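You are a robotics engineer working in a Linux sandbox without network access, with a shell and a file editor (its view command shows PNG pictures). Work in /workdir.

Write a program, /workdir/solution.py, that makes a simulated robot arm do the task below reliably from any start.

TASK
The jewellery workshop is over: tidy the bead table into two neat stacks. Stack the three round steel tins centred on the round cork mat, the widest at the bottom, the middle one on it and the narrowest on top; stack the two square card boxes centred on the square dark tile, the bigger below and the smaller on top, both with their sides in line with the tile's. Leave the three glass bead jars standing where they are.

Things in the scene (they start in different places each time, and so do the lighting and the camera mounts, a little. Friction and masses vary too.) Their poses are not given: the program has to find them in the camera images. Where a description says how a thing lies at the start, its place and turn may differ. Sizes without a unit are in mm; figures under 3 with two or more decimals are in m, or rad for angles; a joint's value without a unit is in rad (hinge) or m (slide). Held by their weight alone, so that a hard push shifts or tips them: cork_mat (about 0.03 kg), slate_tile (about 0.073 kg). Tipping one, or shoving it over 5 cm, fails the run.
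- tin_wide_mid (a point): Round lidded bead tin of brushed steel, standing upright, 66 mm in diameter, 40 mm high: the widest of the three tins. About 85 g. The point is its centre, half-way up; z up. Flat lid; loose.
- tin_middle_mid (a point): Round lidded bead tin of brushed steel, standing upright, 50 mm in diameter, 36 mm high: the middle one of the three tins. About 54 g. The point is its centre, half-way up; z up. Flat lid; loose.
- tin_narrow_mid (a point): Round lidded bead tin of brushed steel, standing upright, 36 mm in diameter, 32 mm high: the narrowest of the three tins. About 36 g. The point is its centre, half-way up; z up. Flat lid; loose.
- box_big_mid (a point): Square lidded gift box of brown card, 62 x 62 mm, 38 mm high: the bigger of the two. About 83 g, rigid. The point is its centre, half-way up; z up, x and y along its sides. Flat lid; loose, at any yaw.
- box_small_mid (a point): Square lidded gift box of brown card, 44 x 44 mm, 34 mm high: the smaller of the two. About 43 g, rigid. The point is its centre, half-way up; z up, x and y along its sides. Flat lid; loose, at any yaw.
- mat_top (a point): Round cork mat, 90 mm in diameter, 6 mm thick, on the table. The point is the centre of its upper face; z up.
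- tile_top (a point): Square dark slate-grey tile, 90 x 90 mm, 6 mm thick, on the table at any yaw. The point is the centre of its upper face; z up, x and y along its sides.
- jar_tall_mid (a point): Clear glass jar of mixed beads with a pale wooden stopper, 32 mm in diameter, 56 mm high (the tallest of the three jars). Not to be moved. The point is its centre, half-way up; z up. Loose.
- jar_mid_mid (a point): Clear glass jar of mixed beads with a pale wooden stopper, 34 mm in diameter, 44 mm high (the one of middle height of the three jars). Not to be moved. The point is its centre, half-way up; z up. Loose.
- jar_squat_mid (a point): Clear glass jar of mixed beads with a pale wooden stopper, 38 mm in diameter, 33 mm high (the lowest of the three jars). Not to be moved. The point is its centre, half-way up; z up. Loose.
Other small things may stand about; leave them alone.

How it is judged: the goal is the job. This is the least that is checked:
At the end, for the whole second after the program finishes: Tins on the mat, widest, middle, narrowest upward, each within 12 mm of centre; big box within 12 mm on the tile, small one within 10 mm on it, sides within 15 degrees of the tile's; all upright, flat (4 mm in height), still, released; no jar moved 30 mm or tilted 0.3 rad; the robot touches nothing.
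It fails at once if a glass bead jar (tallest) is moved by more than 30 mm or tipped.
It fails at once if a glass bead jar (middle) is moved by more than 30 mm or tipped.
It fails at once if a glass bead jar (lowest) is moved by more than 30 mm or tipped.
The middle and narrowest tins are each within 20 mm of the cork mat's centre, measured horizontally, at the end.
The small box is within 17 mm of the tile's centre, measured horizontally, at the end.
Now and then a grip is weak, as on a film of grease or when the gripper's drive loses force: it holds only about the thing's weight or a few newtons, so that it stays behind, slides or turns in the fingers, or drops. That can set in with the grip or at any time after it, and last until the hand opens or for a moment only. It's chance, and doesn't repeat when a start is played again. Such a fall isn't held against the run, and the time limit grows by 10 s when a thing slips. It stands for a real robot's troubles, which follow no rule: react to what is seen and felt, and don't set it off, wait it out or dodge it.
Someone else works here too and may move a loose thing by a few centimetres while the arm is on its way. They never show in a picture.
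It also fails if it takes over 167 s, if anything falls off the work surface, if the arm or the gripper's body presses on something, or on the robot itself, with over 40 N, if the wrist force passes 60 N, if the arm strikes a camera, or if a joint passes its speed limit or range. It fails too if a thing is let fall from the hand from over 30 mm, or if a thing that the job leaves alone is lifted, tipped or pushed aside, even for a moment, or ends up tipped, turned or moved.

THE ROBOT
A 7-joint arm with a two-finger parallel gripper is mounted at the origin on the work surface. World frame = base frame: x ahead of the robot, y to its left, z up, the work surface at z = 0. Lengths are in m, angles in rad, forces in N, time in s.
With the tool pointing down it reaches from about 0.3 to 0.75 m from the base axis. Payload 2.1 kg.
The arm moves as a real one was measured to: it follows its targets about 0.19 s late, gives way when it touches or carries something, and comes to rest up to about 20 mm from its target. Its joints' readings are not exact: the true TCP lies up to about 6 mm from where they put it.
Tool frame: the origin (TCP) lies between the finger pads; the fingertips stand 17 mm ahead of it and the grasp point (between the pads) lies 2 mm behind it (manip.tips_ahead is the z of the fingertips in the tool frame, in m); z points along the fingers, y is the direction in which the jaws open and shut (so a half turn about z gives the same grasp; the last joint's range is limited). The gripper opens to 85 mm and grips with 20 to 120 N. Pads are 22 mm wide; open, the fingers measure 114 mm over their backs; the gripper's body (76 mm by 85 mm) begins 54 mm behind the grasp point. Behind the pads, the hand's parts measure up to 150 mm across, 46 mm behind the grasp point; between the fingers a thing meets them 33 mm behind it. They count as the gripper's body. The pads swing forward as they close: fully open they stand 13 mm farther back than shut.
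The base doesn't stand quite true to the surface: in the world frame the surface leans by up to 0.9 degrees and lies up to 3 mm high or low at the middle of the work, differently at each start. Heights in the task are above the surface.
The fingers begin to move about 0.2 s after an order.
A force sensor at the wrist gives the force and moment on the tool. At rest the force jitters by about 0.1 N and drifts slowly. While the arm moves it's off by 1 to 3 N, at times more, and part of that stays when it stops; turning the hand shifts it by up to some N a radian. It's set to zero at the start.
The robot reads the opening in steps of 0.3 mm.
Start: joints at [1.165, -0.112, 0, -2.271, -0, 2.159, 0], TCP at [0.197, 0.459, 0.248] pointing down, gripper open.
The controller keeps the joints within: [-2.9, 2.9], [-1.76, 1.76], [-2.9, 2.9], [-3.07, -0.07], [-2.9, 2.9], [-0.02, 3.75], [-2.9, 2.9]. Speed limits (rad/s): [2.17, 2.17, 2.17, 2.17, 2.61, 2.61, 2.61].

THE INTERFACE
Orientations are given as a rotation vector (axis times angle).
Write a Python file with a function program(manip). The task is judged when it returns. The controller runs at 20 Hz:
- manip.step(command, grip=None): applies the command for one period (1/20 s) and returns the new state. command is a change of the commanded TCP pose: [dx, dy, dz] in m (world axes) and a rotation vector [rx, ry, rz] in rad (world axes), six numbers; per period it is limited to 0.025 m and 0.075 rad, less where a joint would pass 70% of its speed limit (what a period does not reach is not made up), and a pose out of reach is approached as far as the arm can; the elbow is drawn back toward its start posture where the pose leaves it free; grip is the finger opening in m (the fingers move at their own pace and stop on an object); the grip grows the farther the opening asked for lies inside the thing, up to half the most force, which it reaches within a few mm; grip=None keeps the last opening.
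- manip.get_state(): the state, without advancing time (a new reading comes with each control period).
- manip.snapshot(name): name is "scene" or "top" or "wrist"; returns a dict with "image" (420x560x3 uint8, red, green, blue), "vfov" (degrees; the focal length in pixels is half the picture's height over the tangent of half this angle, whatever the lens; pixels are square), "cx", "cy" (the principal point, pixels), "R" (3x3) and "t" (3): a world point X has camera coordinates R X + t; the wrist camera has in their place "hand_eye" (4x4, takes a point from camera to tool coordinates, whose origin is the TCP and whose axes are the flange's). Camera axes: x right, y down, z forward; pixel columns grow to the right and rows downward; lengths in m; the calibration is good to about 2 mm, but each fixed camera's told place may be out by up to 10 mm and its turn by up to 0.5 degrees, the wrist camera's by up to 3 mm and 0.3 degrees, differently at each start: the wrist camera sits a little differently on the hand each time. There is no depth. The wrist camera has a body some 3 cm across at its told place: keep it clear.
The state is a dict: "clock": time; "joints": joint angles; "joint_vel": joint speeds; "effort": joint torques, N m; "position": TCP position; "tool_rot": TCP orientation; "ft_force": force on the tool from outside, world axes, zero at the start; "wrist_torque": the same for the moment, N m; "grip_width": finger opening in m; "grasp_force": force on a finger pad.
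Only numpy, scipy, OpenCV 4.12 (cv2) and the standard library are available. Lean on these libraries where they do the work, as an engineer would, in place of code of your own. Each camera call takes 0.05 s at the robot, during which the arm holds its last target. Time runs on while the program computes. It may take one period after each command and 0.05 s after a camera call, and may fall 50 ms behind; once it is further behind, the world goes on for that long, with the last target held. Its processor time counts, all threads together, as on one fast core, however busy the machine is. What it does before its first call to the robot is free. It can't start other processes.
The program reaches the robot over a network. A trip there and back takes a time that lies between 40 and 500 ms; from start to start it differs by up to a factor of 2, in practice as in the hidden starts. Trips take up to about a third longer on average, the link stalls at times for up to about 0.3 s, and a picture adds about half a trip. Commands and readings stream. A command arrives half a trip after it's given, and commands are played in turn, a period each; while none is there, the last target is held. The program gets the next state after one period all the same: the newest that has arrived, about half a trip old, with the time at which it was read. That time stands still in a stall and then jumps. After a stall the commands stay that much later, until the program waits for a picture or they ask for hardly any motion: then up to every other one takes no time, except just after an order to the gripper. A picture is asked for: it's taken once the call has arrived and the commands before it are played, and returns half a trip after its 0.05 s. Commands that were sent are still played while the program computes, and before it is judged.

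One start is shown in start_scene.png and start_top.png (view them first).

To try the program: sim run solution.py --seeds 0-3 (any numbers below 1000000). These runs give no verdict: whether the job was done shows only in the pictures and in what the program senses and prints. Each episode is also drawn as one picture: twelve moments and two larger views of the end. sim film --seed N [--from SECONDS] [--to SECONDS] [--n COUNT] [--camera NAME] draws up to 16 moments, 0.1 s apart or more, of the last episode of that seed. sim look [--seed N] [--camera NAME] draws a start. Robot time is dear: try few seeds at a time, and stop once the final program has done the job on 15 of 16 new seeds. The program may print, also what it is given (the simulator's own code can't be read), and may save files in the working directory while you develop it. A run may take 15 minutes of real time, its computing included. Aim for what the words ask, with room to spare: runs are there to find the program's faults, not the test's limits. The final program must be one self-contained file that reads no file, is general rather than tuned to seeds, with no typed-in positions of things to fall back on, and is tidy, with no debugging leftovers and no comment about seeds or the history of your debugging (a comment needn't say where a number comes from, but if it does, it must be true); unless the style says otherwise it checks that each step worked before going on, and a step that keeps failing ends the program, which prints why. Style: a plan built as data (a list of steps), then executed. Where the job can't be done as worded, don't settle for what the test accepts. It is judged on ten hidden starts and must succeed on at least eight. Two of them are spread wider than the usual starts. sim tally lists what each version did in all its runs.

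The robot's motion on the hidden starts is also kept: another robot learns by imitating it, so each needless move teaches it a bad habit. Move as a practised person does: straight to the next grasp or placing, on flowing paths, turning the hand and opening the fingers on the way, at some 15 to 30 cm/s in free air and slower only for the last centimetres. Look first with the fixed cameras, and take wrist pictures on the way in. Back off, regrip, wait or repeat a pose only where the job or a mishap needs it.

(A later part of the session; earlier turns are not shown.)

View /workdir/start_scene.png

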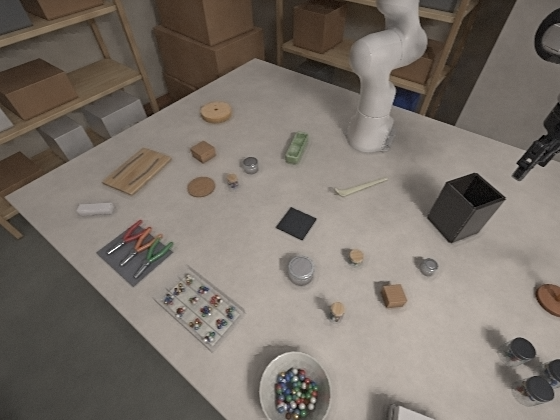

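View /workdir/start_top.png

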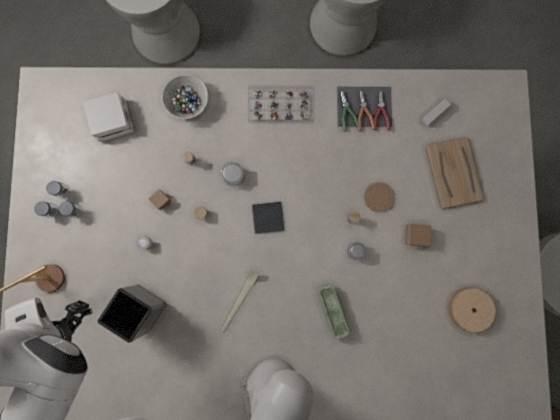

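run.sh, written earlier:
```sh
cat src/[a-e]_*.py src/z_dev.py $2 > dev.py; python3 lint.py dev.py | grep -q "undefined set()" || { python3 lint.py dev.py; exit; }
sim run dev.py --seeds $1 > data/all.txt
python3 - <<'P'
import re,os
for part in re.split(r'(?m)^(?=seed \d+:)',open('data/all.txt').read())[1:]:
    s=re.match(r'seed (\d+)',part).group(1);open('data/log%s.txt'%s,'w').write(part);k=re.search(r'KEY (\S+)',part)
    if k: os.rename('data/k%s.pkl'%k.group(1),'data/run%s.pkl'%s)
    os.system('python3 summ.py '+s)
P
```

```bash
cd /workdir; cat run.sh; wc -l src/*; cat src/a_head.py src/b_vision.py
```

```bash
cd /workdir; cat src/c_arm.py src/d_hand.py
```

```bash
cd /workdir; cat src/e_task.py; cat src/z_dev.py
```

```text
cat src/[a-e]_*.py > /tmp/x.py; python3 smoke.py /tmp/x.py || exit
cat src/[a-e]_*.py src/z_dev.py $2 > dev.py; python3 lint.py dev.py | grep -q "undefined set()" || { python3 lint.py dev.py; exit; }
sim run dev.py --seeds $1 > data/all.txt
python3 - <<'P'
import re,os
for part in re.split(r'(?m)^(?=seed \d+:)',open('data/all.txt').read())[1:]:
    s=re.match(r'seed (\d+)',part).group(1);open('data/log%s.txt'%s,'w').write(part);k=re.search(r'KEY (\S+)',part)
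    if k: os.rename('data/k%s.pkl'%k.group(1),'data/run%s.pkl'%s)
    os.system('python3 summ.py '+s)
P
  104 src/a_head.py
  343 src/b_vision.py
  182 src/c_arm.py
  139 src/d_hand.py
  426 src/e_task.py
   27 src/z_dev.py
 1221 total
"""Stack the steel tins on the cork mat and the card boxes on the slate tile.

The fixed cameras give a rough map of the table. From it a plan (a list of pick
and place steps) is built and then executed. Each step refines the map with a
wrist picture on the way in and checks its own result.

Poses are [x, y, z, yaw]: for a thing, the centre of its underside; for the
hand, the TCP with the fingers pointing down. Units are m, rad, N and s.
"""
from collections import Counter, deque
from dataclasses import dataclass
from functools import partial
from itertools import combinations, permutations, product

import cv2
import numpy as np
from scipy.interpolate import BPoly, CubicHermiteSpline, CubicSpline
from scipy.ndimage import gaussian_filter, gaussian_filter1d
from scipy.spatial.transform import Rotation


# ------------------------------------------------------------------ the things

@dataclass(frozen=True)
class Thing:
    name: str
    width: float
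    height: float
    square: bool
    colour: str


MAT = Thing("cork mat", 0.090, 0.006, False, "brown")
TILE = Thing("slate tile", 0.090, 0.006, True, "dark")
TINS = (Thing("wide tin", 0.066, 0.040, False, "steel"),
        Thing("middle tin", 0.050, 0.036, False, "steel"),
        Thing("narrow tin", 0.036, 0.032, False, "steel"))
BOXES = (Thing("big box", 0.062, 0.038, True, "brown"),
         Thing("small box", 0.044, 0.034, True, "brown"))
JARS = (Thing("tall jar", 0.032, 0.056, False, "brown"),
        Thing("middle jar", 0.034, 0.044, False, "brown"),
        Thing("squat jar", 0.038, 0.033, False, "brown"))
STACKS = ((MAT, *TINS), (TILE, *BOXES))
SUPPORT = {upper: lower for stack in STACKS for lower, upper in zip(stack, stack[1:])}

LID_CIRCLES = (0.0004, 0.0058)  # a tin's lid shows two circles, this far inside its radius
LID_OVERHANG = 0.0008   # of a tin's or a box's lid over its body
STOPPER = 0.008         # only this much of a jar's top is opaque
REACH = (0.31, 0.77)    # things are looked for this far from the base axis
UP = np.array([0.0, 0.0, 1.0, 0.0])


class StepFailed(Exception):
    """A step did not have its intended result."""


def wrap(angle, period=2 * np.pi):
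    return (angle + period / 2) % period - period / 2


def turned(xy, yaw):
    """Plane vectors turned by yaw."""
    c, s = np.cos(yaw), np.sin(yaw)
    x, y = xy[..., 0], xy[..., 1]
    return np.stack([c * x - s * y, s * x + c * y], axis=-1)


def distance(a, b):
    """Horizontal distance."""
    return np.hypot(a[..., 0] - b[..., 0], a[..., 1] - b[..., 1])


def within_reach(points):
    radius = np.hypot(points[..., 0], points[..., 1])
    return (radius > REACH[0]) & (radius < REACH[1])


def level_grid(centre, half_x, half_y, pitch):
    """A horizontal grid of points round centre."""
    x, y = np.meshgrid(np.arange(-half_x, half_x + 1e-9, pitch),
                       np.arange(-half_y, half_y + 1e-9, pitch), indexing="ij")
    return np.stack([x, y, 0 * x], axis=-1) + centre[:3]


def perimeter(thing, count):
    """Points round a thing's footprint and their outward normals, in its own frame."""
    if not thing.square:
        normals = turned(np.array([1.0, 0.0]), np.arange(count) * 2 * np.pi / count)
        return normals * thing.width / 2, normals
    sides = np.repeat(np.arange(4) * np.pi / 2, count // 4)
    along = np.tile(np.linspace(-0.88, 0.88, count // 4), 4)
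    points = turned(np.column_stack([np.ones(count), along]), sides) * thing.width / 2
    return points, turned(np.array([1.0, 0.0]), sides)


def footprint(thing, pose, grow=0.0):
    """World points round a thing's top edge, corners included."""
    ring = turned(np.array([1.0, 0.0]), np.arange(32) * np.pi / 16)
    if thing.square:
        ring /= np.abs(ring).max(axis=1, keepdims=True)
    xy = pose[:2] + turned(ring * (thing.width / 2 + grow), pose[3])
    return np.column_stack([xy, np.full(len(xy), pose[2] + thing.height)])


# ---------------------------------------------------------------------- vision

class View:
    """One calibrated picture, with the colour channels that the detectors use."""

    def __init__(self, shot, rotation, eye, close_up):
        self.rotation, self.eye, self.close_up = rotation, eye, close_up
        image = shot["image"]
        self.focal = image.shape[0] / 2 / np.tan(np.radians(shot["vfov"]) / 2)
        self.principal = np.float32([shot["cx"], shot["cy"]])
        self.visible = np.ones(image.shape[:2], np.float32)

        # Colours are taken relative to the table's, which from afar varies over the picture.
        if close_up:
            sparse = image[:260:4, ::4].reshape(-1, 3)
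            table = np.percentile(sparse, 65, axis=0).astype(np.float32)
        else:
            sparse = cv2.resize(image, None, fx=0.25, fy=0.25, interpolation=cv2.INTER_AREA)
            table = cv2.blur(cv2.medianBlur(sparse, 31).astype(np.float32), (7, 7))
            table = cv2.resize(table, image.shape[1::-1])
        smooth = cv2.GaussianBlur(image.astype(np.float32), (0, 0), 0.9 if close_up else 0.6)
        red, green, blue = cv2.split(smooth / np.maximum(table, 1))
        self.grey = (red + green + blue) / 3
        self.warmth = red - blue
        self.tone = self.grey - 1.5 * self.warmth    # brown differs in this even from a shadow
        self.red_blue = self.warmth / (self.grey + 0.1)
        self.red_green = (red - green) / (self.grey + 0.1)
        brown = np.minimum(self.red_blue, 3 * self.red_green)
        peak = np.clip(cv2.dilate(brown, np.ones((9, 9), np.uint8)), 0.16, 0.4)
        self.masks = {
            "brown": np.clip(2 * brown / peak - 0.5, 0, 1),
            "dark": np.clip((0.78 - self.grey) / 0.25, 0, 1) * (brown < 0.12),
        }

    @classmethod
    def fixed(cls, shot):
        return cls(shot, shot["R"], -shot["R"].T @ shot["t"], close_up=False)

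    def project(self, points):
        local = (points - self.eye).astype(np.float32) @ self.rotation.T.astype(np.float32)
        return local[..., :2] * (float(self.focal) / np.maximum(local[..., 2:], 1e-3)) + self.principal

    def sample(self, points, *channels):
        """The channels' values at a two-dimensional array of world points."""
        pixels = self.project(points)
        return [cv2.remap(channel, pixels, None, cv2.INTER_LINEAR) for channel in channels]

    def hide(self, points):
        """Leave the picture of a convex body out of later searches."""
        pixels = np.clip(self.project(points), -5000, 5000).round().astype(np.int32)
        cv2.fillConvexPoly(self.visible, cv2.convexHull(pixels), 0.0)

    def hide_thing(self, thing, pose, grow=0.002):
        top = footprint(thing, pose, grow)
        self.hide(np.vstack([top, top - thing.height * UP[:3]]))


def top_edge(thing, poses, count):
    """Points round a thing's top and their outward normals, for each pose."""
    points, normals = perimeter(thing, count)
    z = np.repeat(poses[:, 2:3] + thing.height, count, axis=1)
    return (np.dstack([poses[:, None, :2] + turned(points, poses[:, 3:]), z]),
            np.dstack([turned(normals, poses[:, 3:]), 0 * z]))


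def faces_camera(view, points, normals):
    return np.einsum("...i,...i", view.eye - points, normals) > 0


def model_edges(view, thing, pose):
    """Points on the edges that a thing shows in a close-up, and their normals."""
    (points,), (normals,) = top_edge(thing, pose[None], 160)
    if thing in (MAT, TILE):
        points[faces_camera(view, points, normals), 2] -= thing.height
        return points, normals
    near = faces_camera(view, points + 0.012 * normals, normals)
    foot = points[near] - thing.height * UP[:3] - LID_OVERHANG * normals[near]
    lid = [points - inset * normals for inset in (LID_CIRCLES if thing in TINS else [0.0])]
    return np.vstack(lid + [foot]), np.vstack([normals] * len(lid) + [normals[near]])


def best_pose(score, spots, yaws):
    """The pose that scores highest among these places and yaws, and its score."""
    best = []
    for yaw in yaws:
        poses = np.insert(spots.reshape(-1, 3), 3, yaw, axis=1)
        scores = score(poses)
        best.append((poses[scores.argmax()], scores.max()))
    return max(best, key=lambda found: found[1])


def silhouette_scores(view, thing, band, poses):
    """How well each pose has the thing's colour just inside its outline and not outside."""
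    points, normals = top_edge(thing, poses, 24)
    points[..., 2] -= faces_camera(view, points, normals) * (STOPPER if thing in JARS else thing.height)
    mask = view.masks[thing.colour]
    inside, seen_in = view.sample(points - band * normals, mask, view.visible)
    outside, seen_out = view.sample(points + band * normals, mask, view.visible)
    seen = seen_in * seen_out
    return ((inside - outside) * seen).sum(axis=1) / (0.75 * seen.sum(axis=1) + 6)


def find_silhouette(view, thing, centre, half_x, half_y):
    """Best pose and score of a brown or dark thing in a level window round centre."""
    pitch = 0.006 if thing.width > 0.05 else 0.004
    grid = level_grid(centre, half_x + 0.02, half_y + 0.02, pitch)
    mask, seen = view.sample(grid + thing.height * UP[:3], view.masks[thing.colour], view.visible)
    coloured = np.uint8(mask * seen > 0.5)
    span = np.ones((int(thing.width / pitch) | 1,) * 2, np.uint8)
    core = np.ones((int(0.4 * thing.width / pitch) | 1,) * 2, np.uint8)
    possible = cv2.erode(coloured | np.uint8(seen < 1), core) & cv2.dilate(coloured, span)
    offsets = np.abs(grid - centre[:3])
    spots = grid[(possible > 0) & within_reach(grid)
                 & (offsets[..., 0] <= half_x) & (offsets[..., 1] <= half_y)]
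    if not len(spots):
        return centre, 0.0
    pose, _ = best_pose(partial(silhouette_scores, view, thing, 0.005), spots,
                        np.arange(6 if thing.square else 1) * np.pi / 12)
    pose, _ = best_pose(partial(silhouette_scores, view, thing, 0.002),
                        level_grid(pose, 0.0045, 0.0045, 0.0015),
                        pose[3] + np.linspace(-0.18, 0.18, 7) if thing.square else [0.0])
    return pose, silhouette_scores(view, thing, 0.005, pose[None])[0]


def find_box_on_box(view, thing, centre):
    """Rough pose of a box that has no silhouette: by the shading at its lid's sides."""
    def shading(poses):
        points, normals = top_edge(thing, poses, 20)
        inside, seen = view.sample(points - 0.001 * normals, view.grey, view.visible)
        outside, = view.sample(points + 0.001 * normals, view.grey)
        steps = np.abs((inside - outside) * seen).reshape(len(poses), 4, -1)
        return (steps / (steps + 0.04)).mean(axis=2).prod(axis=1) ** 0.25

    return best_pose(shading, level_grid(centre, 0.024, 0.024, 0.0012), np.arange(24) * np.pi / 48)[0]


def lid_scores(view, tin, grid):
    """How well the edges round each grid point follow the two circles of a tin's lid."""
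    pitch = grid[1, 0, 0] - grid[0, 0, 0]
    grey, tint, seen = view.sample(grid + tin.height * UP[:3],
                                   view.grey, view.red_blue, view.visible)
    seen = cv2.erode(seen, np.ones((3, 3), np.uint8))
    faint, blur, darkest = (20.0, 0.0009, 0.3) if view.close_up else (12.0, 0.002, 0.55)
    brightness = np.log(grey + 0.1)
    dx = cv2.Sobel(brightness, cv2.CV_32F, 0, 1, scale=1 / (8 * pitch))
    dy = cv2.Sobel(brightness, cv2.CV_32F, 1, 0, scale=1 / (8 * pitch))
    weight = seen / (dx * dx + dy * dy + faint ** 2)

    half = round((tin.width / 2 + 2 * blur) / pitch) * pitch
    offsets = level_grid(np.zeros(3), half, half, pitch)
    radius = np.hypot(offsets[..., 0], offsets[..., 1])
    angle = 2 * np.arctan2(offsets[..., 1], offsets[..., 0])
    rings = sum(np.exp(-0.5 * ((radius - tin.width / 2 + inset) / blur) ** 2)
                for inset in LID_CIRCLES)
    rings /= rings.sum()
    roundness = (cv2.filter2D((dx * dx - dy * dy) * weight, -1, rings * np.cos(angle))
                 + cv2.filter2D(2 * dx * dy * weight, -1, rings * np.sin(angle)))
    roundness /= 0.75 * cv2.filter2D(seen, -1, rings) + 0.25

    # Steel is a shade bluer than the table, and neither colourful nor black.
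    steel = np.where((tint > 0.06) | (grey < darkest), -1, np.clip(-10 * tint, 0, 0.2))
    lid = (int(0.7 * tin.width / pitch) | 1,) * 2
    return roundness + cv2.blur(steel * seen, lid)


def find_lid(views, tin, centre, half_x, half_y):
    """Best pose and score of a tin in a level window round centre."""
    margin = tin.width / 2 + 0.004
    pitch = 0.001 if views[0].close_up else 0.0025
    grid = level_grid(centre, half_x + margin, half_y + margin, pitch)
    scores = np.mean([lid_scores(view, tin, grid) for view in views], axis=0)
    inner = (slice(int(margin / pitch), -int(margin / pitch)),) * 2
    grid, scores = grid[inner], scores[inner]
    scores[~within_reach(grid)] = -1
    return np.append(grid.reshape(-1, 3)[scores.argmax()], 0.0), scores.max()


def find(view, thing, centre, window):
    """Rough pose of a thing within window of centre, or None."""
    if thing.colour == "steel":
        pose, score = find_lid([view], thing, centre, window, window)
        return pose if score > 0.2 else None
    pose, score = find_silhouette(view, thing, centre, window, window)
    return pose if score > (0.35 if view.close_up and thing not in JARS else 0.55) else None


@dataclass(frozen=True)
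class Fit:
    pose: np.ndarray
    good: bool          # enough of the edges in sight were found
    merit: float        # grows with the length and strength of the edges found


def fit_edges(view, thing, guess):
    """Refine a close guess on the edges in a close-up; the apparent size gives the height."""
    pose, step = guess, 0.00025
    priors = np.diag([0.05, 0.05, 0.6, 0.002])
    for search, tolerance in ((0.002, 0.001), (0.0015, 0.0005), (0.0025, 0.0003)):
        points, normals = model_edges(view, thing, pose)
        offsets = np.arange(-search - 2 * step, search + 2.5 * step, step)
        grey, warmth, seen = view.sample(points[:, None] + offsets[:, None] * normals[:, None],
                                         view.grey, view.warmth, view.visible)
        # Smoothing along the edge keeps the grain of steel and card from passing for it.
        grey, warmth = (gaussian_filter(c, (2.5, 1.5), order=(0, 1), mode="nearest") / step
                        for c in (grey, warmth))
        edges = {MAT: -warmth, TILE: grey}.get(thing, np.hypot(grey, 2 * warmth))
        in_sight = seen.min(axis=1) > 0.99
        found = offsets[edges.argmax(axis=1)]
        strength = in_sight * (1 - 40 / (40 + edges.max(axis=1).clip(0)))
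        rays = points - view.eye
        slopes = np.column_stack([normals[:, :2], -np.sum(normals * rays, axis=1) / rays[:, 2],
                                  np.cross(points - pose[:3], normals)[:, 2]])
        misses = 0 * found
        for _ in range(6):
            weight = strength / np.hypot(1, misses / tolerance)
            change = np.linalg.lstsq(np.vstack([slopes * weight[:, None], priors]),
                                     np.r_[found * weight, priors @ (guess - pose)], rcond=None)[0]
            misses = slopes @ change - found
        pose = pose + change
    hits = (np.abs(misses) < 0.0007) & (strength > 0.2)
    share = hits.sum() / max(in_sight.sum(), 60)
    good = share > (0.42 if thing in TINS else 0.55)
    return Fit(pose, good, (strength[hits].sum() - 0.15 * in_sight.sum()) / len(points))


def edge_contrast(view, thing, pose, shifts, band=0.0008):
    """How much the picture changes across a thing's edges, for each shift of its pose."""
    points, normals = (array[::4] for array in model_edges(view, thing, pose))
    points = (points + shifts[:, None]).astype(np.float32)
    inside, seen = view.sample(points - band * normals, view.tone, view.visible)
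    outside, = view.sample(points + band * normals, view.tone)
    steps = np.abs(cv2.blur(inside - outside, (2, 1)))
    faint = 0.2 if thing in (MAT, TILE) else 0.06
    return np.mean(seen * (steps / (steps + faint) - 0.3), axis=1)


def find_by_edges(view, thing, pose):
    """Rough pose by the edges alone, for when glare or shadow spoils a silhouette."""
    shifts = level_grid(np.zeros(3), 0.024, 0.024, 0.002).reshape(-1, 3)
    return pose + np.append(shifts[edge_contrast(view, thing, pose, shifts, 0.0025).argmax()], 0.0)


def fit_between_fingers(view, thing, expected):
    """Fit a thing that is between the fingers, where it may have slid sideways or down."""
    x, y, z = np.mgrid[-0.012:0.012:25j, -0.002:0.002:3j, -0.021:0.0075:20j].reshape(3, -1)
    shifts = np.column_stack([turned(np.column_stack([x, y]), expected[3]), z])
    scores = edge_contrast(view, thing, expected, shifts) - 3 * np.linalg.norm(shifts, axis=1)
    slid = (np.abs(x) > 0.004) | (z < -0.005)
    firm, slipped = (fit_edges(view, thing, expected + np.append(shifts[part][scores[part].argmax()], 0.0))
                     for part in (~slid, slid))
    return slipped if slipped.merit > firm.merit + 0.08 else firm


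def fit_standing(view, thing, guess, height_doubt):
    """Fit a standing thing, which may be somewhat nearer or further than guessed."""
    sight = guess[:3] + thing.height * UP[:3] - view.eye
    rises = np.linspace(-height_doubt, height_doubt, 2 * round(height_doubt / 0.004) + 1)
    shifts = level_grid(np.zeros(3), 0.006, 0.006, 0.001).reshape(-1, 1, 3) + np.outer(rises, sight / sight[2])
    shifts = shifts.reshape(-1, 3)
    best = np.argmax(edge_contrast(view, thing, guess, shifts) - 150 * shifts[:, 2] ** 2)
    return fit_edges(view, thing, guess + np.append(shifts[best], 0.0))


def survey(top, scene):
    """Rough poses of all things, from the two fixed cameras."""
    middle, half_x, half_y = np.array([0.5, 0.0, 0.0, 0.0]), 0.28, 0.6
    poses, shifts = {}, []
    for thing in (TILE, MAT, *BOXES):
        poses[thing], score = find_silhouette(top, thing, middle, half_x, half_y)
        LOG(thing.name, score)
        if score < 0.55:
            poses[thing], score = find_silhouette(scene, thing, middle, half_x, half_y)
        if score < 0.5:
            raise StepFailed(f"the {thing.name} is not to be seen")
        top.hide_thing(thing, poses[thing], 0.004)
        other = find(scene, thing, poses[thing], 0.035)
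        if other is not None:
            scene.hide_thing(thing, other, 0.003)
            shifts.append(poses[thing][:3] - other[:3])
    if shifts:
        scene.eye = scene.eye + np.median(shifts, axis=0)
    LOG(np.round(np.array(shifts)[:, :2] * 1e3).tolist())

    # The jars' stoppers look alike; the second view tells their heights apart.
    stoppers = []
    for _ in JARS:
        pose, score = find_silhouette(top, JARS[1], middle, half_x, half_y)
        LOG("jar", score)
        if score > 0.4:
            stoppers.append(pose)
            top.hide_thing(JARS[1], pose, 0.004)

    def as_jar(jar, pose):
        sight = pose[:3] + JARS[1].height * UP[:3] - top.eye
        return pose + np.r_[sight[:2] / sight[2] * (jar.height - JARS[1].height), 0, 0]

    jars = max(permutations(JARS), key=lambda order: sum(
        silhouette_scores(scene, jar, 0.007, as_jar(jar, pose)[None])[0]
        for jar, pose in zip(order, stoppers)))
    for jar, pose in zip(jars, stoppers):
        poses[jar] = as_jar(jar, pose)
        scene.hide_thing(jar, poses[jar])

    # Find three lids first, and only then decide which tin is which.
    grid = level_grid(middle, half_x + 0.04, half_y + 0.04, 0.0025)
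    scores = np.array([lid_scores(top, tin, grid) + lid_scores(scene, tin, grid) for tin in TINS]) / 2
    scores[:, ~within_reach(grid)] = -1
    lids = []
    for _ in TINS:
        LOG("lid", scores.max())
        if scores.max() < 0.25:
            raise StepFailed("not all three tins are to be seen")
        spot = grid.reshape(-1, 3)[scores.max(axis=0).argmax()]
        away = distance(grid, spot)
        lids.append((np.append(spot, 0.0), scores[:, away < 0.008].max(axis=1)))
        scores[:, away < 0.042] = -1
    LOG("nextlid", scores.max())
    lids = max(permutations(lids), key=lambda order: np.trace([fits for _, fits in order]))
    for tin, (pose, _) in zip(TINS, lids):
        poses[tin] = pose
    return poses


def find_clutter(top, scene, poses):
    """Top points of whatever else stands on the table, carved from both views."""
    grid = level_grid(np.array([0.45, 0.0, 0.0]), 0.4, 0.65, 0.01)
    masks = []
    for view, darkness in ((top, 0.8), (scene, 0.5)):
        tinted = np.hypot(view.red_blue, view.red_green) > 0.08
        mask = np.float32(tinted | (view.grey < darkness)) * view.visible
        masks.append(cv2.morphologyEx(mask, cv2.MORPH_CLOSE, np.ones((7, 7), np.uint8)))
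    standing = np.hypot(grid[..., 0], grid[..., 1]) > 0.2
    for thing, pose in poses.items():
        standing &= distance(grid, pose) > thing.width / 2 + 0.025
    heights = np.zeros(standing.shape)
    for z in np.arange(0.005, 0.2, 0.01):
        for view, mask in zip((top, scene), masks):
            standing &= view.sample(grid + z * UP[:3], mask)[0] > 0.5
        heights[standing] = z + 0.005
    grid[..., 2] = cv2.dilate(heights, np.ones((3, 3), np.uint8))
    return grid[grid[..., 2] > 0.01]
```

```text
# ---------------------------------------------------------------------- motion

PERIOD = 0.05
CRUISE, ACCELERATION = 0.28, 0.6
TURN_RADIUS = 0.24      # a turn of the hand counts as a path of this radius
LINKS = ((0, 0.333, 0), (0, 0, -1), (0, 0.316, 1), (0.0825, 0, 1),
         (-0.0825, 0.384, -1), (0, 0, 1), (0.088, 0, 1))    # a, d, quarter twists
WRIST_TO_TCP = 0.2634
ELBOW_PULL = 0.041      # share of the elbow's swing that the controller undoes each period
FULL_OPENING = 0.085

# The arm's impedance, friction and inertia, fitted to its recorded motion.
JOINT_STIFFNESS = np.diag([62.0, 42.0, 59.0, 21.0, 42.0, 43.0, 13.0])
JOINT_DAMPING = np.diag([9.0, 8.2, 6.2, 5.5, 3.0, 4.4, 1.85])
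TOOL_STIFFNESS = np.repeat([255.0, 9.0], 3)
TOOL_DAMPING = np.repeat([24.0, 1.4], 3)
JOINT_FRICTION = np.array([0.95, 1.15, 0.9, 1.0, 0.95, 1.6, 0.5])
JOINT_LOAD = np.array([-0.4, -1.35, 0.15, 0.6, -0.2, -0.7, 0.0])
LUMPED_MASSES = ((3, 0.0, 6.0), (4, 0.0, 2.4), (6, 0.1, 2.9))    # joint, offset on its axis, kg
ROTOR_INERTIA = 0.12


def arm_model(joints):
    """TCP position, tool rotation, Jacobian and mass matrix."""
    rotation, origin, axes, origins = np.eye(3), np.zeros(3), [], []
    for (a, d, tilt), angle in zip(LINKS, joints):
        c, s, straight = np.cos(angle), np.sin(angle), 1 - abs(tilt)
        origin = origin + rotation @ [a, -tilt * d, straight * d]
        rotation = rotation @ [[c, -s, 0], [s * straight, c * straight, -tilt],
                               [s * tilt, c * tilt, straight]]
        axes.append(rotation[:, 2])
        origins.append(origin)
    tcp = origin + WRIST_TO_TCP * axes[-1]
    jacobian = np.hstack([np.cross(axes, tcp - np.array(origins)), axes]).T
    inertia = ROTOR_INERTIA * np.eye(7)
    for joint, offset, mass in LUMPED_MASSES:
        levers = np.cross(axes, origins[joint] + offset * axes[joint] - np.array(origins))
        levers[joint:] = 0
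        inertia += mass * levers @ levers.T
    return tcp, Rotation.from_matrix(rotation), jacobian, inertia


def twist(position, rotation, new_position, new_rotation):
    return np.r_[new_position - position, (new_rotation * rotation.inv()).as_rotvec()]


def pointing_down(yaw):
    return Rotation.from_euler("xz", [np.pi, yaw])


def path_length(path):
    steps = np.linalg.norm(np.diff(path, axis=0) * [1, 1, 1, TURN_RADIUS], axis=1)
    return np.r_[0, np.cumsum(steps + 1e-9)]


def curve(*controls):
    """Evenly spaced poses on a Bezier curve."""
    path = BPoly(np.array(controls)[:, None], [0, 1])(np.linspace(0, 1, 300))
    length = path_length(path)
    return CubicSpline(length, path)(np.linspace(0, length[-1], 80))


def timed(path, limit=CRUISE):
    """One pose per period along a path, from rest to rest; limit may vary along it."""
    length = path_length(path)
    spacing = length[-1] / (len(path) - 1)
    bend = np.linalg.norm(np.gradient(np.gradient(path[:, :3], axis=0), axis=0), axis=1)
    speed = np.minimum(limit, spacing * np.sqrt(2 * ACCELERATION / (bend + 1e-18)))
    speed[[0, -1]] = 0
    speed = np.sqrt(np.min(speed ** 2 + 2 * ACCELERATION * np.abs(length - length[:, None]), axis=1))
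    times = np.r_[0, np.cumsum(2 * np.diff(length) / (speed[1:] + speed[:-1]))]
    ticks = np.minimum(np.arange(0, times[-1] + 4.5 * PERIOD, PERIOD), times[-1])
    travelled = CubicHermiteSpline(times, length, speed)(ticks)
    poses = CubicSpline(length, path)(gaussian_filter1d(travelled, 2, mode="nearest"))
    poses[-1] = path[-1]
    return poses


class Arm:
    """Follows hand poses, making up for the joints' lag and friction."""

    def __init__(self, manip):
        self.manip = manip
        self.state = manip.get_state()
        self.joints = self.state["joints"].copy()
        heading = self.rotation.apply([1, 0, 0])
        self.goal = np.append(self.state["position"], np.arctan2(heading[1], heading[0]))
        self.opening = FULL_OPENING
        self.sent = (self.state["position"].copy(), self.rotation)
        self.trail = deque([self.goal] * 20, maxlen=20)
        self.forces = deque([self.state["ft_force"][2]] * 16, maxlen=16)
        self.backlog = self.stalled = 0
        self.rates, self.trim, self.sliding = np.zeros((3, 7))

    @property
    def rotation(self):
        return Rotation.from_rotvec(self.state["tool_rot"])

    @property
    def pose(self):
        heading = self.rotation.apply([1, 0, 0])
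        yaw = self.goal[3] + wrap(np.arctan2(heading[1], heading[0]) - self.goal[3])
        return np.append(self.state["position"], yaw)

    @property
    def pressure(self):
        """How much the upward force on the hand has just grown."""
        return self.forces[-1] - np.median(self.forces)

    def tracking_error(self):
        """Error from the nearest pose that was asked for about one network trip ago."""
        pose = self.pose
        recent = np.array(self.trail)[-7 - self.backlog:-2]
        recent = np.linspace(recent[:-1], recent[1:], 12).reshape(-1, 4)
        nearest = recent[np.linalg.norm((recent - pose) * [1, 1, 1, 0.1], axis=1).argmin()]
        return twist(pose[:3], self.rotation, nearest[:3], pointing_down(nearest[3]))

    def track(self, goal, correct=True, jump=False):
        """Spend one period heading for goal; a jump resets the goal and is not a motion."""
        *tool, jacobian, inertia = arm_model(self.joints)
        inverse = np.linalg.pinv(jacobian)
        change = (inverse @ twist(*tool, goal[:3], pointing_down(goal[3]))
                  - (np.eye(7) - inverse @ jacobian)[2] * ELBOW_PULL * self.joints[2])
        joints, rates = self.joints + change, change / PERIOD
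        if jump:
            rates = self.rates = np.zeros(7)
        error = np.zeros(7)
        if correct and not self.stalled:
            error = np.clip(inverse @ self.tracking_error(), -0.03, 0.03)

        self.trim = np.clip(self.trim + 0.7 * PERIOD * error, -0.04, 0.04)
        self.sliding += 0.7 * (np.tanh((rates + error) / 0.012) - self.sliding)
        torque = (0.9 * inertia @ (rates - self.rates) / PERIOD
                  + (JOINT_DAMPING + jacobian.T * TOOL_DAMPING @ jacobian) @ rates
                  + 0.9 * JOINT_FRICTION * self.sliding + JOINT_LOAD)
        lead = np.linalg.solve(JOINT_STIFFNESS + jacobian.T * TOOL_STIFFNESS @ jacobian, torque)
        target = arm_model(joints - rates * PERIOD / 2 + lead + self.trim)[:2]
        command = twist(*self.sent, *target)
        command /= max(1, np.linalg.norm(command[:3]) / 0.024, np.linalg.norm(command[3:]) / 0.073,
                       np.abs(inverse @ command).max() / 0.068)
        self.sent = (self.sent[0] + command[:3], Rotation.from_rotvec(command[3:]) * self.sent[1])
        self.goal, self.joints, self.rates = goal, joints, rates

        clock = self.state["clock"]
        self.state = self.manip.step(command, self.opening)
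        self.stalled = self.stalled + 1 if self.state["clock"] == clock else 0
        self.backlog = min(max(self.backlog, self.stalled), 10)
        self.trail.append(goal)
        self.forces.append(self.state["ft_force"][2])

    def stay(self, seconds, until):
        """Keep still until the condition holds; returns whether it did in time."""
        for _ in range(round(seconds / PERIOD)):
            if until():
                break
            self.track(self.goal, correct=False)
        return until()

    def follow(self, poses, force, abort=None):
        """Track timed poses; returns whether the hand met the given upward force.

        The hand stops at once on meeting it, and slows to a halt once abort() holds.
        """
        for index, (pose, limit) in enumerate(zip(poses, np.broadcast_to(force, len(poses)))):
            self.track(pose)
            if self.pressure > limit:
                self.track(np.r_[pose[:2], self.pose[2], pose[3]], correct=False, jump=True)
                return True
            if abort and abort():
                ahead = np.minimum(index + np.cumsum(np.linspace(0.9, 0, 8)), len(poses) - 1)
                return self.follow(CubicSpline(np.arange(len(poses)), poses)(ahead), limit)
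        return False

    def snapshot(self, camera):
        shot = self.manip.snapshot(camera)
        self.state = self.manip.get_state()
        self.trail.extend([self.goal] * self.trail.maxlen)
        self.forces.extend([self.state["ft_force"][2]] * self.forces.maxlen)
        self.backlog, self.rates = 0, np.zeros(7)
        return shot


# -------------------------------------------------------------------- the hand

TIPS_SHUT = 0.017       # how far the shut fingertips stand ahead of the TCP
TIP_HALF_WIDTH = 0.010
TWIST = 2.3             # how far the hand may be turned from the arm's bearing


def tips_ahead(opening):
    """The pads swing back on their links as they open."""
    return TIPS_SHUT - 0.0567 + np.sqrt(0.057 ** 2 - (opening / 2 - 0.006) ** 2)


def grasp_pose(thing, pose, yaw):
    """The hand pose that has the pads on the upper two thirds of a thing."""
    return np.r_[pose[:2], pose[2] + thing.height / 3 + tips_ahead(thing.width), yaw]


def clearance(hands, opening, obstacles, held=None):
    """For each hand pose, the gap to the nearest obstacle (given by its top points)."""
    x, y = np.moveaxis(turned(obstacles[:, :2] - hands[:, None, :2], -hands[:, 3:]), -1, 0)
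    rise = obstacles[:, 2] - (hands[:, 2:3] - tips_ahead(opening))
    backs = np.maximum(opening / 2 + np.interp(rise, [0, 0.015, 0.03, 0.05], [0.01, 0.0145, 0.016, 0.033]),
                       np.interp(rise, [0.035, 0.06], [0, 0.066]))
    faces = np.where(rise < 0.036, opening / 2, -1)
    flanks = np.interp(rise, [0, 0.03, 0.045, 0.058], [0.011, 0.014, 0.02, 0.04])
    camera = np.maximum(flanks, np.interp(rise, [0.08, 0.1], [0, 0.097]))
    gap = np.max([x - flanks, -x - camera, np.abs(y) - backs, faces - np.abs(y), -rise], axis=0)
    if held:
        radial = np.maximum(np.abs(x), np.abs(y)) if held.square else np.hypot(x, y)
        gap = np.minimum(gap, np.maximum(radial - held.width / 2, -rise - held.height / 3))
    return gap.min(axis=1, initial=0.1)


@dataclass(frozen=True)
class Grip:
    yaw: float
    opening: float
    room: float
    cost: float


def choose_grip(thing, pose, obstacles, from_yaw):
    """Hand yaw and opening for a thing at pose: clear of its neighbours, with little turning."""
    bearing = np.arctan2(pose[1], pose[0])
    yaws = pose[3] + np.arange(4) * np.pi / 2 if thing.square else from_yaw + np.arange(48) * np.pi / 24
    yaws = bearing + wrap(yaws - bearing)
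    yaws = yaws[np.abs(yaws - bearing) < TWIST]
    hands = np.array([grasp_pose(thing, pose, yaw) for yaw in yaws])
    near = obstacles[(distance(obstacles, pose) < 0.14) & (obstacles[:, 2] > pose[2] + 0.012)]
    effort = 0.12 * np.abs(yaws - from_yaw) + 0.03 * (yaws - bearing) ** 2
    grips = []
    for play in (0.013, 0.009, 0.006, 0.004):
        opening = min(thing.width + 2 * play, FULL_OPENING)
        room = clearance(hands, opening, near)
        cost = effort + 6 * np.exp(-room / 0.004) + 4 * np.exp((thing.width - opening) / 0.006)
        best = cost.argmin()
        grips.append(Grip(yaws[best], opening, room[best], cost[best]))
    return min(grips, key=lambda grip: grip.cost)


def flight(start, goal, opening, obstacles, held):
    """The lowest arch from start to goal that clears the obstacles."""
    middle = (start + goal) / 2
    radius = np.hypot(*middle[:2])
    wanted = min(0.42, np.hypot(*start[:2]), np.hypot(*goal[:2]))
    middle[:2] *= 1 + 3 * max(wanted - radius, 0) / radius
    obstacles = obstacles[distance(obstacles, start) + distance(obstacles, goal)
                          < distance(start, goal) + 0.26]
    level = max(goal[2] - start[2], 0)
    for early, late in sorted(product(np.arange(7) * 0.025, repeat=2), key=np.linalg.norm):
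        over_start, over_goal = start + (level + early) * UP, goal + late * UP
        middle[2] = max(over_start[2], over_goal[2])
        path = curve(start, over_start, over_start, middle, over_goal, over_goal, goal)
        probes = path[np.r_[0:12, 12:80:3, -1]]
        gaps = clearance(probes, opening, obstacles, held)
        needed = np.minimum(gaps[0] - 0.002 + 0.25 * (distance(probes, start) - 0.01).clip(0),
                            gaps[-1] - 0.002 + 0.25 * distance(probes, goal))
        if np.all(gaps >= np.minimum(needed, 0.03)):
            break
    return path


def descent(start, goal, straight):
    """A path down to goal whose last part, about straight long, is vertical."""
    drop = max(start[2] - goal[2], straight)
    return curve(start, goal + drop * 0.9 * UP, goal + (drop + straight) / 2 * UP,
                 goal + straight * UP, goal)


class WristCamera:
    """The wrist camera, its place on the hand corrected from a picture of the open fingers."""

    def __init__(self, arm):
        self.arm = arm
        shot = arm.snapshot("wrist")
        self.axes, told = shot["hand_eye"][:3, :3], shot["hand_eye"][:3, 3]
        view = View(shot, self.axes.T, told, close_up=True)
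        half = arm.state["grip_width"] / 2
        tips = tips_ahead(2 * half)
        steps = np.arange(-0.007, 0.007, 0.0001)

        def darkens_at(point, direction):
            line = np.array(point) + np.outer(steps, direction)
            grey = view.sample(line[None], view.grey)[0][0]
            return line[gaussian_filter1d(grey, 4, order=1, mode="nearest").argmin()]

        faces = [darkens_at([0, side * half, tips], [0, side, 0])[1] for side in (1, -1)]
        flanks = [darkens_at([-TIP_HALF_WIDTH, face * 1.035, tips], [1, 0, 0])[0] for face in faces]
        seen = np.array([np.mean(flanks), np.mean(faces), tips])
        place = [-TIP_HALF_WIDTH, 0, tips] - (seen - told) * 2 * half / (faces[0] - faces[1])
        LOG("handeye", np.round((place - told) * 1e3, 1))
        self.place = place if np.abs(place - told).max() < 0.006 else told

    def look(self):
        """A close-up in world coordinates, with the palm and the finger links hidden."""
        shot = self.arm.snapshot("wrist")
        tool, tcp = self.arm.rotation.as_matrix(), self.arm.state["position"]
        view = View(shot, (tool @ self.axes).T, tcp + tool @ self.place, close_up=True)
        half = self.arm.state["grip_width"] / 2
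        knuckles = tips_ahead(2 * half) - 0.038
        self.hide(view, (0.015, half, half + 0.022, knuckles), (0.019, 0.016, 0.08, -0.066),
                  (0.019, 0.016, 0.08, -0.09))
        self.hide(view, (0.02, 0.0, 0.08, -0.063), (0.02, 0.0, 0.08, -0.09))
        return view

    def hide_pads(self, view):
        """The pads hide what is beyond them, but not the lid of a thing between them."""
        half = self.arm.state["grip_width"] / 2
        tips = tips_ahead(2 * half)
        self.hide(view, (0.012, half - 0.001, half + 0.01, tips + 0.001),
                  (0.014, half - 0.001, half + 0.02, tips - 0.038))

    def hide(self, view, *sections):
        """Hide a pair of parts, given by cross-sections: half-width in x, inner y, outer y, z."""
        for side in (1, -1):
            corners = [[sign * x, side * y, z] for x, *ys, z in sections for y in ys for sign in (1, -1)]
            view.hide(self.arm.state["position"] + self.arm.rotation.apply(corners))
```

```text
# --------------------------------------------------------- the map and the plan

OFF_CENTRE = 0.006      # a thing further than this from its support's centre is set again
OFF_LINE = 0.12         # likewise for a box's sides
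SLACK = 1.3             # on both, once the hand has left and sees the thing from elsewhere


def obstacle_points(poses, clutter, without=None):
    return np.vstack([clutter] + [footprint(thing, pose) for thing, pose in poses.items()
                                  if thing is not without])


def seat_on(support, poses):
    return poses[support] + support.height * UP


class Table:
    """Where everything is: surveyed from afar, then corrected by close-ups."""

    def __init__(self, arm):
        self.arm = arm
        top, scene = (View.fixed(arm.snapshot(name)) for name in ("top", "scene"))
        told = scene.eye
        self.surveyed = survey(top, scene)
        self.scene_shift = scene.eye - told
        self.surveyed_clutter = find_clutter(top, scene, self.surveyed)
        self.known = {}         # poses from close-ups
        self.put_down = set()   # things whose height has been felt
        self.lost = set()       # things whose place and height are in doubt
        self.at_risk = set()    # tops of finished stacks near which something has fallen
        self.misfits = [np.append(-self.scene_shift / 2, 0.0)]

    @property
    def shift(self):
        """What takes a surveyed pose to where the arm finds it."""
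        return np.median(self.misfits[1:] or self.misfits, axis=0)

    @property
    def poses(self):
        shift = self.shift
        return {thing: pose + shift for thing, pose in self.surveyed.items()} | self.known

    @property
    def clutter(self):
        return self.surveyed_clutter + self.shift[:3]

    def obstacles(self, without=None):
        return obstacle_points(self.poses, self.clutter, without)

    def is_seated(self, thing, slack=SLACK):
        """Whether a thing is known to stand centred and in line on its support."""
        poses = self.poses
        miss = poses[thing] - seat_on(SUPPORT[thing], poses)
        askew = abs(wrap(miss[3], np.pi / 2)) if thing.square else 0.0
        return (thing not in self.lost and abs(miss[2]) < 0.02
                and np.hypot(*miss[:2]) < slack * OFF_CENTRE and askew < slack * OFF_LINE)

    def rest_heights(self, thing, pose, margin):
        """Heights of the surfaces on which a thing near pose may stand, the table's first."""
        return [self.shift[2]] + sorted(
            at[2] + other.height for other, at in self.poses.items()
            if other is not thing and other not in JARS
            and distance(at, pose) < other.width / 2 + margin)

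    def lose(self, thing, pose):
        """Note that a thing has left the fingers at about this pose."""
        self.known[thing] = np.r_[pose[:2], self.rest_heights(thing, pose, 0.0)[-1], pose[3]]
        self.lost.add(thing)
        poses = self.poses
        self.at_risk |= {top for *_, top in STACKS if top is not thing
                         and self.is_seated(top) and distance(poses[top], pose) < 0.1}

    def candidates(self, view, thing, window, height_doubt):
        """The fits that a close-up offers for a thing near its last pose."""
        poses = self.poses
        last, lost = poses[thing], thing in self.lost
        heights = self.rest_heights(thing, last, window) if lost else [last[2]]
        guesses = [find(view, thing, np.r_[last[:2], z, last[3]], window) for z in heights]
        guesses = [guess for guess in guesses if guess is not None]
        if thing in JARS:
            return [Fit(guess, True, 1.0) for guess in guesses]
        if thing is BOXES[1] and heights[-1] > poses[BOXES[0]][2] + 0.02:
            guesses.append(find_box_on_box(view, thing, seat_on(BOXES[0], poses)))
        if thing in (MAT, TILE):
            guesses.append(find_by_edges(view, thing, last))
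        elif thing in self.known and all(distance(guess, last) > 0.003 for guess in guesses):
            guesses.append(last)
        if thing in self.put_down and not lost:
            height_doubt = 0.004
        fits = [fit_standing(view, thing, guess, height_doubt) for guess in guesses]
        LOG("  look", thing.name, [(int(f.good), round(float(f.merit), 2)) for f in fits])
        if lost:    # it must rest on something, and a box on its side matches only in part
            fits = [fit for fit in fits if fit.merit > (0.32 if thing.square else 0.1)
                    and abs(self.rest_heights(thing, fit.pose, 0.003)[-1] - fit.pose[2]) < 0.016]
        return [fit for fit in fits if fit.good]

    def measure(self, view, thing, window, height_doubt=0.016, least_merit=0.0):
        """Update a thing's pose from a close-up; returns whether it was seen."""
        last = self.poses[thing]
        fits = [fit for fit in self.candidates(view, thing, window, height_doubt)
                if fit.merit > least_merit]
        if not fits:
            return False
        pose = max(fits, key=lambda fit: fit.merit + 0.04 * (distance(fit.pose, last) < 0.005)).pose
        LOG("    saw", thing.name, np.round(pose * [1e3, 1e3, 1e3, 57.3], 1), np.round((pose - last)[:3] * 1e3, 1))
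        if thing not in self.known and thing not in JARS:
            misfit = (pose - self.surveyed[thing]) * [1, 1, 1, 0]
            if distance(misfit, self.shift) < 0.02:
                self.misfits.append(misfit)
        self.known[thing] = pose
        self.lost.discard(thing)
        view.hide_thing(thing, pose)
        return True

    def measure_neighbours(self, view, thing, held):
        """Update the loose things that stand in plain sight on the table near a thing."""
        poses = self.poses
        for other in (*BOXES, *TINS, *JARS):
            pose = poses.get(other)
            if pose is None or other is held or not 0.03 < distance(pose, poses[thing]) < 0.15:
                continue
            stacked = any(distance(pose, poses[base]) < 0.02 for base in (MAT, TILE))
            in_sight = view.sample(footprint(other, pose)[None], view.visible)[0].mean()
            if in_sight > (0.5 if other in JARS else 0.1) and not stacked:
                self.measure(view, other, 0.05, height_doubt=0.008, least_merit=0.12)

    def fixed_views(self):
        """New pictures from the fixed cameras, in the coordinates of the close-ups."""
        top, scene = (View.fixed(self.arm.snapshot(name)) for name in ("top", "scene"))
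        top.eye = top.eye + self.shift[:3]
        scene.eye = scene.eye + self.scene_shift + self.shift[:3]
        return top, scene

    def search(self, thing):
        """Look for a lost thing all over the table with the fixed cameras."""
        views = self.fixed_views()
        for view in views:
            for other, pose in self.poses.items():
                if other not in (thing, MAT, TILE):
                    view.hide_thing(other, pose, 0.004)
        area = (np.array([0.5, 0.0, self.shift[2], 0.0]), 0.28, 0.6)
        if thing.colour == "steel":
            pose, _ = find_lid(views, thing, *area)
        else:
            pose, _ = max((find_silhouette(view, thing, *area) for view in views),
                          key=lambda found: found[1])
        self.known[thing] = pose


@dataclass(frozen=True)
class Step:
    action: str                 # "pick", "place" or "inspect"
    thing: Thing = None
    support: Thing = None       # None: the thing's first spot on the table


def make_plan(table, hand):
    """The steps that finish both stacks, in the order that is shortest and leaves most room."""
    poses, clutter = table.poses, table.clutter
    clearing, queues = [], []
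    for stack in STACKS:
        moves = list(zip(stack[1:], stack))
        while moves and table.is_seated(moves[0][0]):
            moves.pop(0)
        queues.append(moves)
        clearing += [(thing, None) for thing, support in moves[:0:-1]
                     if distance(poses[thing], poses[support]) < support.width / 2]

    def cost(moves):
        future, at = dict(poses), hand
        total = -1e6 if moves and moves[0][0] in table.lost else 0.0    # a dropped thing comes first
        for thing, support in moves:
            obstacles = obstacle_points(future, clutter, thing)
            for pose in (future[thing], seat_on(support, future)):
                grip = choose_grip(thing, pose, obstacles, at[3])
                total += distance(at, pose) + grip.cost
                at = grasp_pose(thing, pose, grip.yaw)
            future[thing] = seat_on(support, future)
        return total

    def merged(slots):
        first, second = iter(queues[0]), iter(queues[1])
        return [next(first if slot in slots else second) for slot in range(count)]

    count = sum(map(len, queues))
    moves = min(map(merged, combinations(range(count), len(queues[0]))), key=cost)
    steps = [Step(action, thing, support)
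             for thing, support in clearing + moves for action in ("pick", "place")]
    tops = [thing for thing, _ in moves[-1:]] + list(table.at_risk)
    return steps + [Step("inspect", thing) for thing in dict.fromkeys(tops)]


# ------------------------------------------------------------------- execution

LOOK_ABOVE_GRASP = 0.085    # heights from which the wrist camera looks on the way in
LOOK_ABOVE_SEAT = 0.06
MOVED = 0.07                # how far from its last pose a thing is looked for
TOUCH, KNOCK, BUMP = 2.0, 5.0, 10.0     # forces that stop a slow, a brisk and a fast move
SQUEEZE = 0.012             # how far inside a thing the fingers are sent
TRIES = 5


class Replan(StepFailed):
    """The table is no longer as the plan assumed."""


class Worker:
    """Carries out the plan's steps; each raises StepFailed unless it has worked."""

    def __init__(self, manip):
        self.arm = Arm(manip)
        self.table = Table(self.arm)
        self.camera = WristCamera(self.arm)
        self.held = None
        self.in_hand = None     # the held thing's pose relative to the hand

    def held_pose(self):
        hand = self.arm.pose
        return hand + np.r_[turned(self.in_hand[:2], hand[3]), self.in_hand[2:]]

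    def set_held_pose(self, pose):
        hand = self.arm.pose
        offset = pose - hand
        self.in_hand = np.r_[turned(offset[:2], -hand[3]), offset[2], wrap(offset[3], np.pi / 2)]

    def grip_lost(self):
        """Whether the fingers have closed past their thing; the map notes where that was."""
        if self.held and self.arm.state["grip_width"] < self.held.width - 0.008:
            if self.held not in self.table.lost:
                self.table.lose(self.held, self.arm.goal)
            return True
        return False

    def check_grip(self):
        if self.grip_lost():
            thing, self.held = self.held, None
            raise Replan(f"the {thing.name} slipped from the fingers")

    def fly(self, goal, opening=None):
        """Arch over to goal, setting the fingers once they are clear of what they held."""
        arm, start = self.arm, self.arm.goal
        width = self.held.width if self.held else max(arm.opening, opening or 0)
        if np.abs(goal - start).max() < 0.005:
            arm.opening = opening or arm.opening
            return
        path = flight(start, goal, width, self.table.obstacles(self.held), self.held)

        def on_the_way():
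            if opening and arm.goal[2] > min(start[2] + 0.04, goal[2] - 0.005):
                arm.opening = opening
            return self.grip_lost()

        poses = timed(path)
        leaving = path_length(poses) < 0.04     # a force left over from a contact is no bump
        bumped = arm.follow(poses, np.where(leaving, np.inf, BUMP), on_the_way)
        self.check_grip()
        if bumped:
            raise StepFailed("the hand met something on its way")

    def measure_in_hand(self, view, thing):
        """Correct the pose of the thing between the fingers; returns whether it was seen."""
        expected = self.held_pose()
        best = fit_between_fingers(view, thing, expected)
        LOG("  held", np.round(self.in_hand * 1e3, 1), np.round(np.r_[turned((best.pose - expected)[:2], -expected[3]), (best.pose - expected)[2:]] * 1e3, 1), best.good, "%.2f" % best.merit)
        if best.good:
            self.set_held_pose(best.pose)
        return best.good

    def look(self):
        """A close-up of the table; a held thing is measured in the fingers, then hidden."""
        view = self.camera.look()
        self.check_grip()
        if self.held:
            if not self.measure_in_hand(view, self.held):
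                LOG("  HELD UNSEEN")
            view.hide_thing(self.held, self.held_pose())
        self.camera.hide_pads(view)
        return view

    def locate(self, thing):
        """Measure a thing that should be below the hand, and its neighbours."""
        table = self.table
        view = self.look()
        if not table.measure(view, thing, 1.5 * MOVED if thing in table.lost else MOVED):
            # From higher up and further on, the camera sees past the fingers.
            hand = self.arm.goal
            self.fly(hand + np.r_[turned(np.array([0.05, 0]), hand[3]), 0.06, 0])
            view = self.look()
            if thing in SUPPORT:
                table.lost.add(thing)
            if not table.measure(view, thing, 2 * MOVED):
                table.search(thing)
                raise StepFailed(f"the {thing.name} is not standing where it was expected")
        table.measure_neighbours(view, thing, self.held)

    def grip_at(self, thing, pose):
        return choose_grip(thing, pose, self.table.obstacles(thing), self.arm.goal[3])

    def let_go(self, opening):
        self.arm.opening = opening
        self.arm.stay(1.5, lambda: self.arm.state["grip_width"] > opening - 0.004)

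    def pick(self, step):
        arm, table, thing = self.arm, self.table, step.thing
        grip = self.grip_at(thing, table.poses[thing])
        goal = grasp_pose(thing, table.poses[thing], grip.yaw)
        for _ in range(2):
            # From a little higher, the fingers hide less of any close neighbours.
            self.fly(goal + (LOOK_ABOVE_GRASP + 0.035 * (grip.room < 0.025)) * UP, grip.opening)
            self.locate(thing)
            if step.support and table.is_seated(thing, slack=1.0):
                raise Replan(f"the {thing.name} has come down in its place")
            grip = self.grip_at(thing, table.poses[thing])
            expected, goal = goal, grasp_pose(thing, table.poses[thing], grip.yaw)
            if distance(goal, expected) < MOVED and abs(goal[2] - expected[2]) < 0.02:
                break
        LOG("  grip", "%.2f %.3f room %.4f" % (grip.yaw, grip.opening, grip.room))
        if grip.room < -0.002:
            raise Replan(f"there is no room for the fingers beside the {thing.name}")

        def close_on_arrival():
            if arm.goal[2] < goal[2] + 0.002:   # the fingers are slow to start
                arm.opening = thing.width - SQUEEZE

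        arm.opening = grip.opening
        path = descent(arm.goal, goal, 0.05)
        poses = timed(path, np.interp(path[:, 2] - goal[2], [0.015, 0.05], [0.08, 0.2]))
        if arm.follow(np.vstack([poses, [goal] * 2]), KNOCK, close_on_arrival):
            self.let_go(grip.opening)
            raise StepFailed(f"the fingers met something on the way to the {thing.name}")
        arm.stay(1.0, lambda: arm.state["grasp_force"] > 15)
        LOG("  closed", np.round((arm.pose - goal) * 1e3, 1), "%.4f %.1f" % (arm.state["grip_width"], arm.state["grasp_force"]))
        if not arm.stay(0.3, lambda: abs(arm.state["grip_width"] - thing.width) < 0.004):
            self.let_go(grip.opening)
            raise StepFailed(f"the fingers did not close squarely on the {thing.name}")
        self.held = thing
        self.set_held_pose(table.poses[thing])
        self.in_hand[[1, 3]] = 0.0      # the jaws centre and square it

    def seat(self, step):
        """Where the thing is to stand: on its support, leaning to the centre of the stack's base."""
        if not step.support:
            return self.table.surveyed[step.thing] + self.table.shift
        poses = self.table.poses
        seat = seat_on(step.support, poses)
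        base = poses[TILE if step.thing.square else MAT]
        return seat + np.r_[np.clip((base - seat)[:2] / 2, -0.002, 0.002), 0, 0]

    def hand_over(self, seat, yaw):
        """The hand pose that puts the held thing on seat."""
        return np.r_[seat[:2] - turned(self.in_hand[:2], yaw), seat[2] - self.in_hand[2], yaw]

    def place(self, step):
        arm, table, thing, support = self.arm, self.table, step.thing, step.support
        seat = self.seat(step)
        self.fly(self.hand_over(seat, self.grip_at(thing, seat).yaw) + LOOK_ABOVE_SEAT * UP)
        if support:
            self.locate(support)
            if support in SUPPORT and not table.is_seated(support):
                self.place(Step("place", thing))
                raise Replan(f"the {support.name} has been moved off centre")

        seat = self.seat(step)
        grip = self.grip_at(thing, seat)
        goal = self.hand_over(seat, grip.yaw)
        path = descent(arm.goal, goal - 0.02 * UP, 0.04)
        poses = timed(path, np.interp(path[:, 2] - goal[2], [0.004, 0.035], [0.03, 0.18]))
        touched = arm.follow(poses, np.where(poses[:, 2] > goal[2] + 0.004, KNOCK, TOUCH), self.grip_lost)
        LOG("  down", touched, np.round((arm.pose - goal) * 1e3, 1), "room %.4f" % grip.room)
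        self.check_grip()
        if not touched or (support and arm.pose[2] > goal[2] + 0.022):
            raise StepFailed(f"the {thing.name} did not touch down at the height of its seat")

        arm.opening = grip.opening
        if not arm.stay(2.0, lambda: arm.state["grip_width"] > thing.width + 0.001):
            raise StepFailed("the fingers did not open")
        self.held = None
        sunk = goal[2] - arm.pose[2]    # a weak grip lets the fingers slide down the thing
        self.in_hand[2] += max(sunk - 0.006, 0.0)
        seen = self.measure_in_hand(self.camera.look(), thing)
        table.known[thing] = self.held_pose()
        table.put_down.add(thing)
        LOG("  RESULT", seen, np.round((table.poses[thing] - table.poses[support or thing])[:2] * 1e3, 1))
        if support and not (seen and table.is_seated(thing, slack=1.0)):
            self.inspect(step)

    def inspect(self, step):
        """Look down on the top of a stack, with the hand clear of it."""
        thing = step.thing
        pose, bearing = self.table.poses[thing], np.arctan2(*self.table.poses[thing][1::-1])
        yaw = np.clip(self.arm.goal[3], bearing - TWIST, bearing + TWIST)
        self.fly(grasp_pose(thing, pose, yaw) + LOOK_ABOVE_GRASP * UP)
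        self.locate(thing)
        self.table.at_risk.discard(thing)
        if not self.table.is_seated(thing):
            raise Replan(f"the {thing.name} stands off centre")


def execute(worker, plan):
    """Run the steps in turn, mending the plan after a mishap."""
    failures = Counter()
    while plan:
        step = plan[0]
        LOG("%.1f" % worker.arm.state["clock"], step.action, step.thing and step.thing.name)
        try:
            getattr(worker, step.action)(step)
            plan = plan[1:]
        except StepFailed as failure:
            failures[step] += 1
            if failures[step] == TRIES:
                raise StepFailed(f"a {step.action} step failed {TRIES} times; {failure}") from failure
            print(f"Carrying on after a mishap: {failure}.")
            if isinstance(failure, Replan):
                plan = make_plan(worker.table, worker.arm.goal)
            elif worker.held and step.support and failures[step] == 2:
                plan = [Step("place", step.thing), Step("pick", step.thing)] + plan


def program(manip):
    cv2.setNumThreads(1)
    try:
        worker = Worker(manip)
        execute(worker, make_plan(worker.table, worker.arm.goal))
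        print("Both stacks are built.")
    except StepFailed as failure:
        print(f"Stopped: {failure}.")

def LOG(*a):
    if len(a)==2 and isinstance(a[1],np.floating): print(a[0],'%.2f'%a[1],end=' | ')
    elif not isinstance(a[0],list): print(*a)
np.set_printoptions(suppress=True)
_program=program
def program(manip):
    import pickle,time
    rec=[]; W={}
    class M:
        def get_state(s):
            r=manip.get_state(); rec.append(('state',r)); return r
        def step(s,c,g=None):
            r=manip.step(c,g); a=W['a']; rec.append(('step',r,np.array(c),g,a.goal.copy(),a.joints.copy(),a.trim.copy())); return r
        def snapshot(s,n):
            r=manip.snapshot(n); rec.append(('shot',r,n)); return r
    global fit_edges
    f0=fit_edges
    def fit_edges(v,t,p,d=0):
        r=f0(v,t,p); rec.append(('fit',dict(name=t.name,R=v.rotation,eye=v.eye,visible=v.visible>0,guess=p,doubt=d,pose=r.pose.copy(),fit=float(r.good),support=r.merit))); return r
    i0=Arm.__init__
    def i1(s,m): W['a']=s; i0(s,m)
    Arm.__init__=i1
    try: _program(M())
    finally:
        m=M(); m.snapshot('wrist'); m.get_state(); m.snapshot('top'); m.snapshot('scene')
        key='%.7f'%abs(rec[1][1]['t'][1]); print('KEY',key); pickle.dump(rec,open('/workdir/data/k%s.pkl'%key,'wb'))
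```

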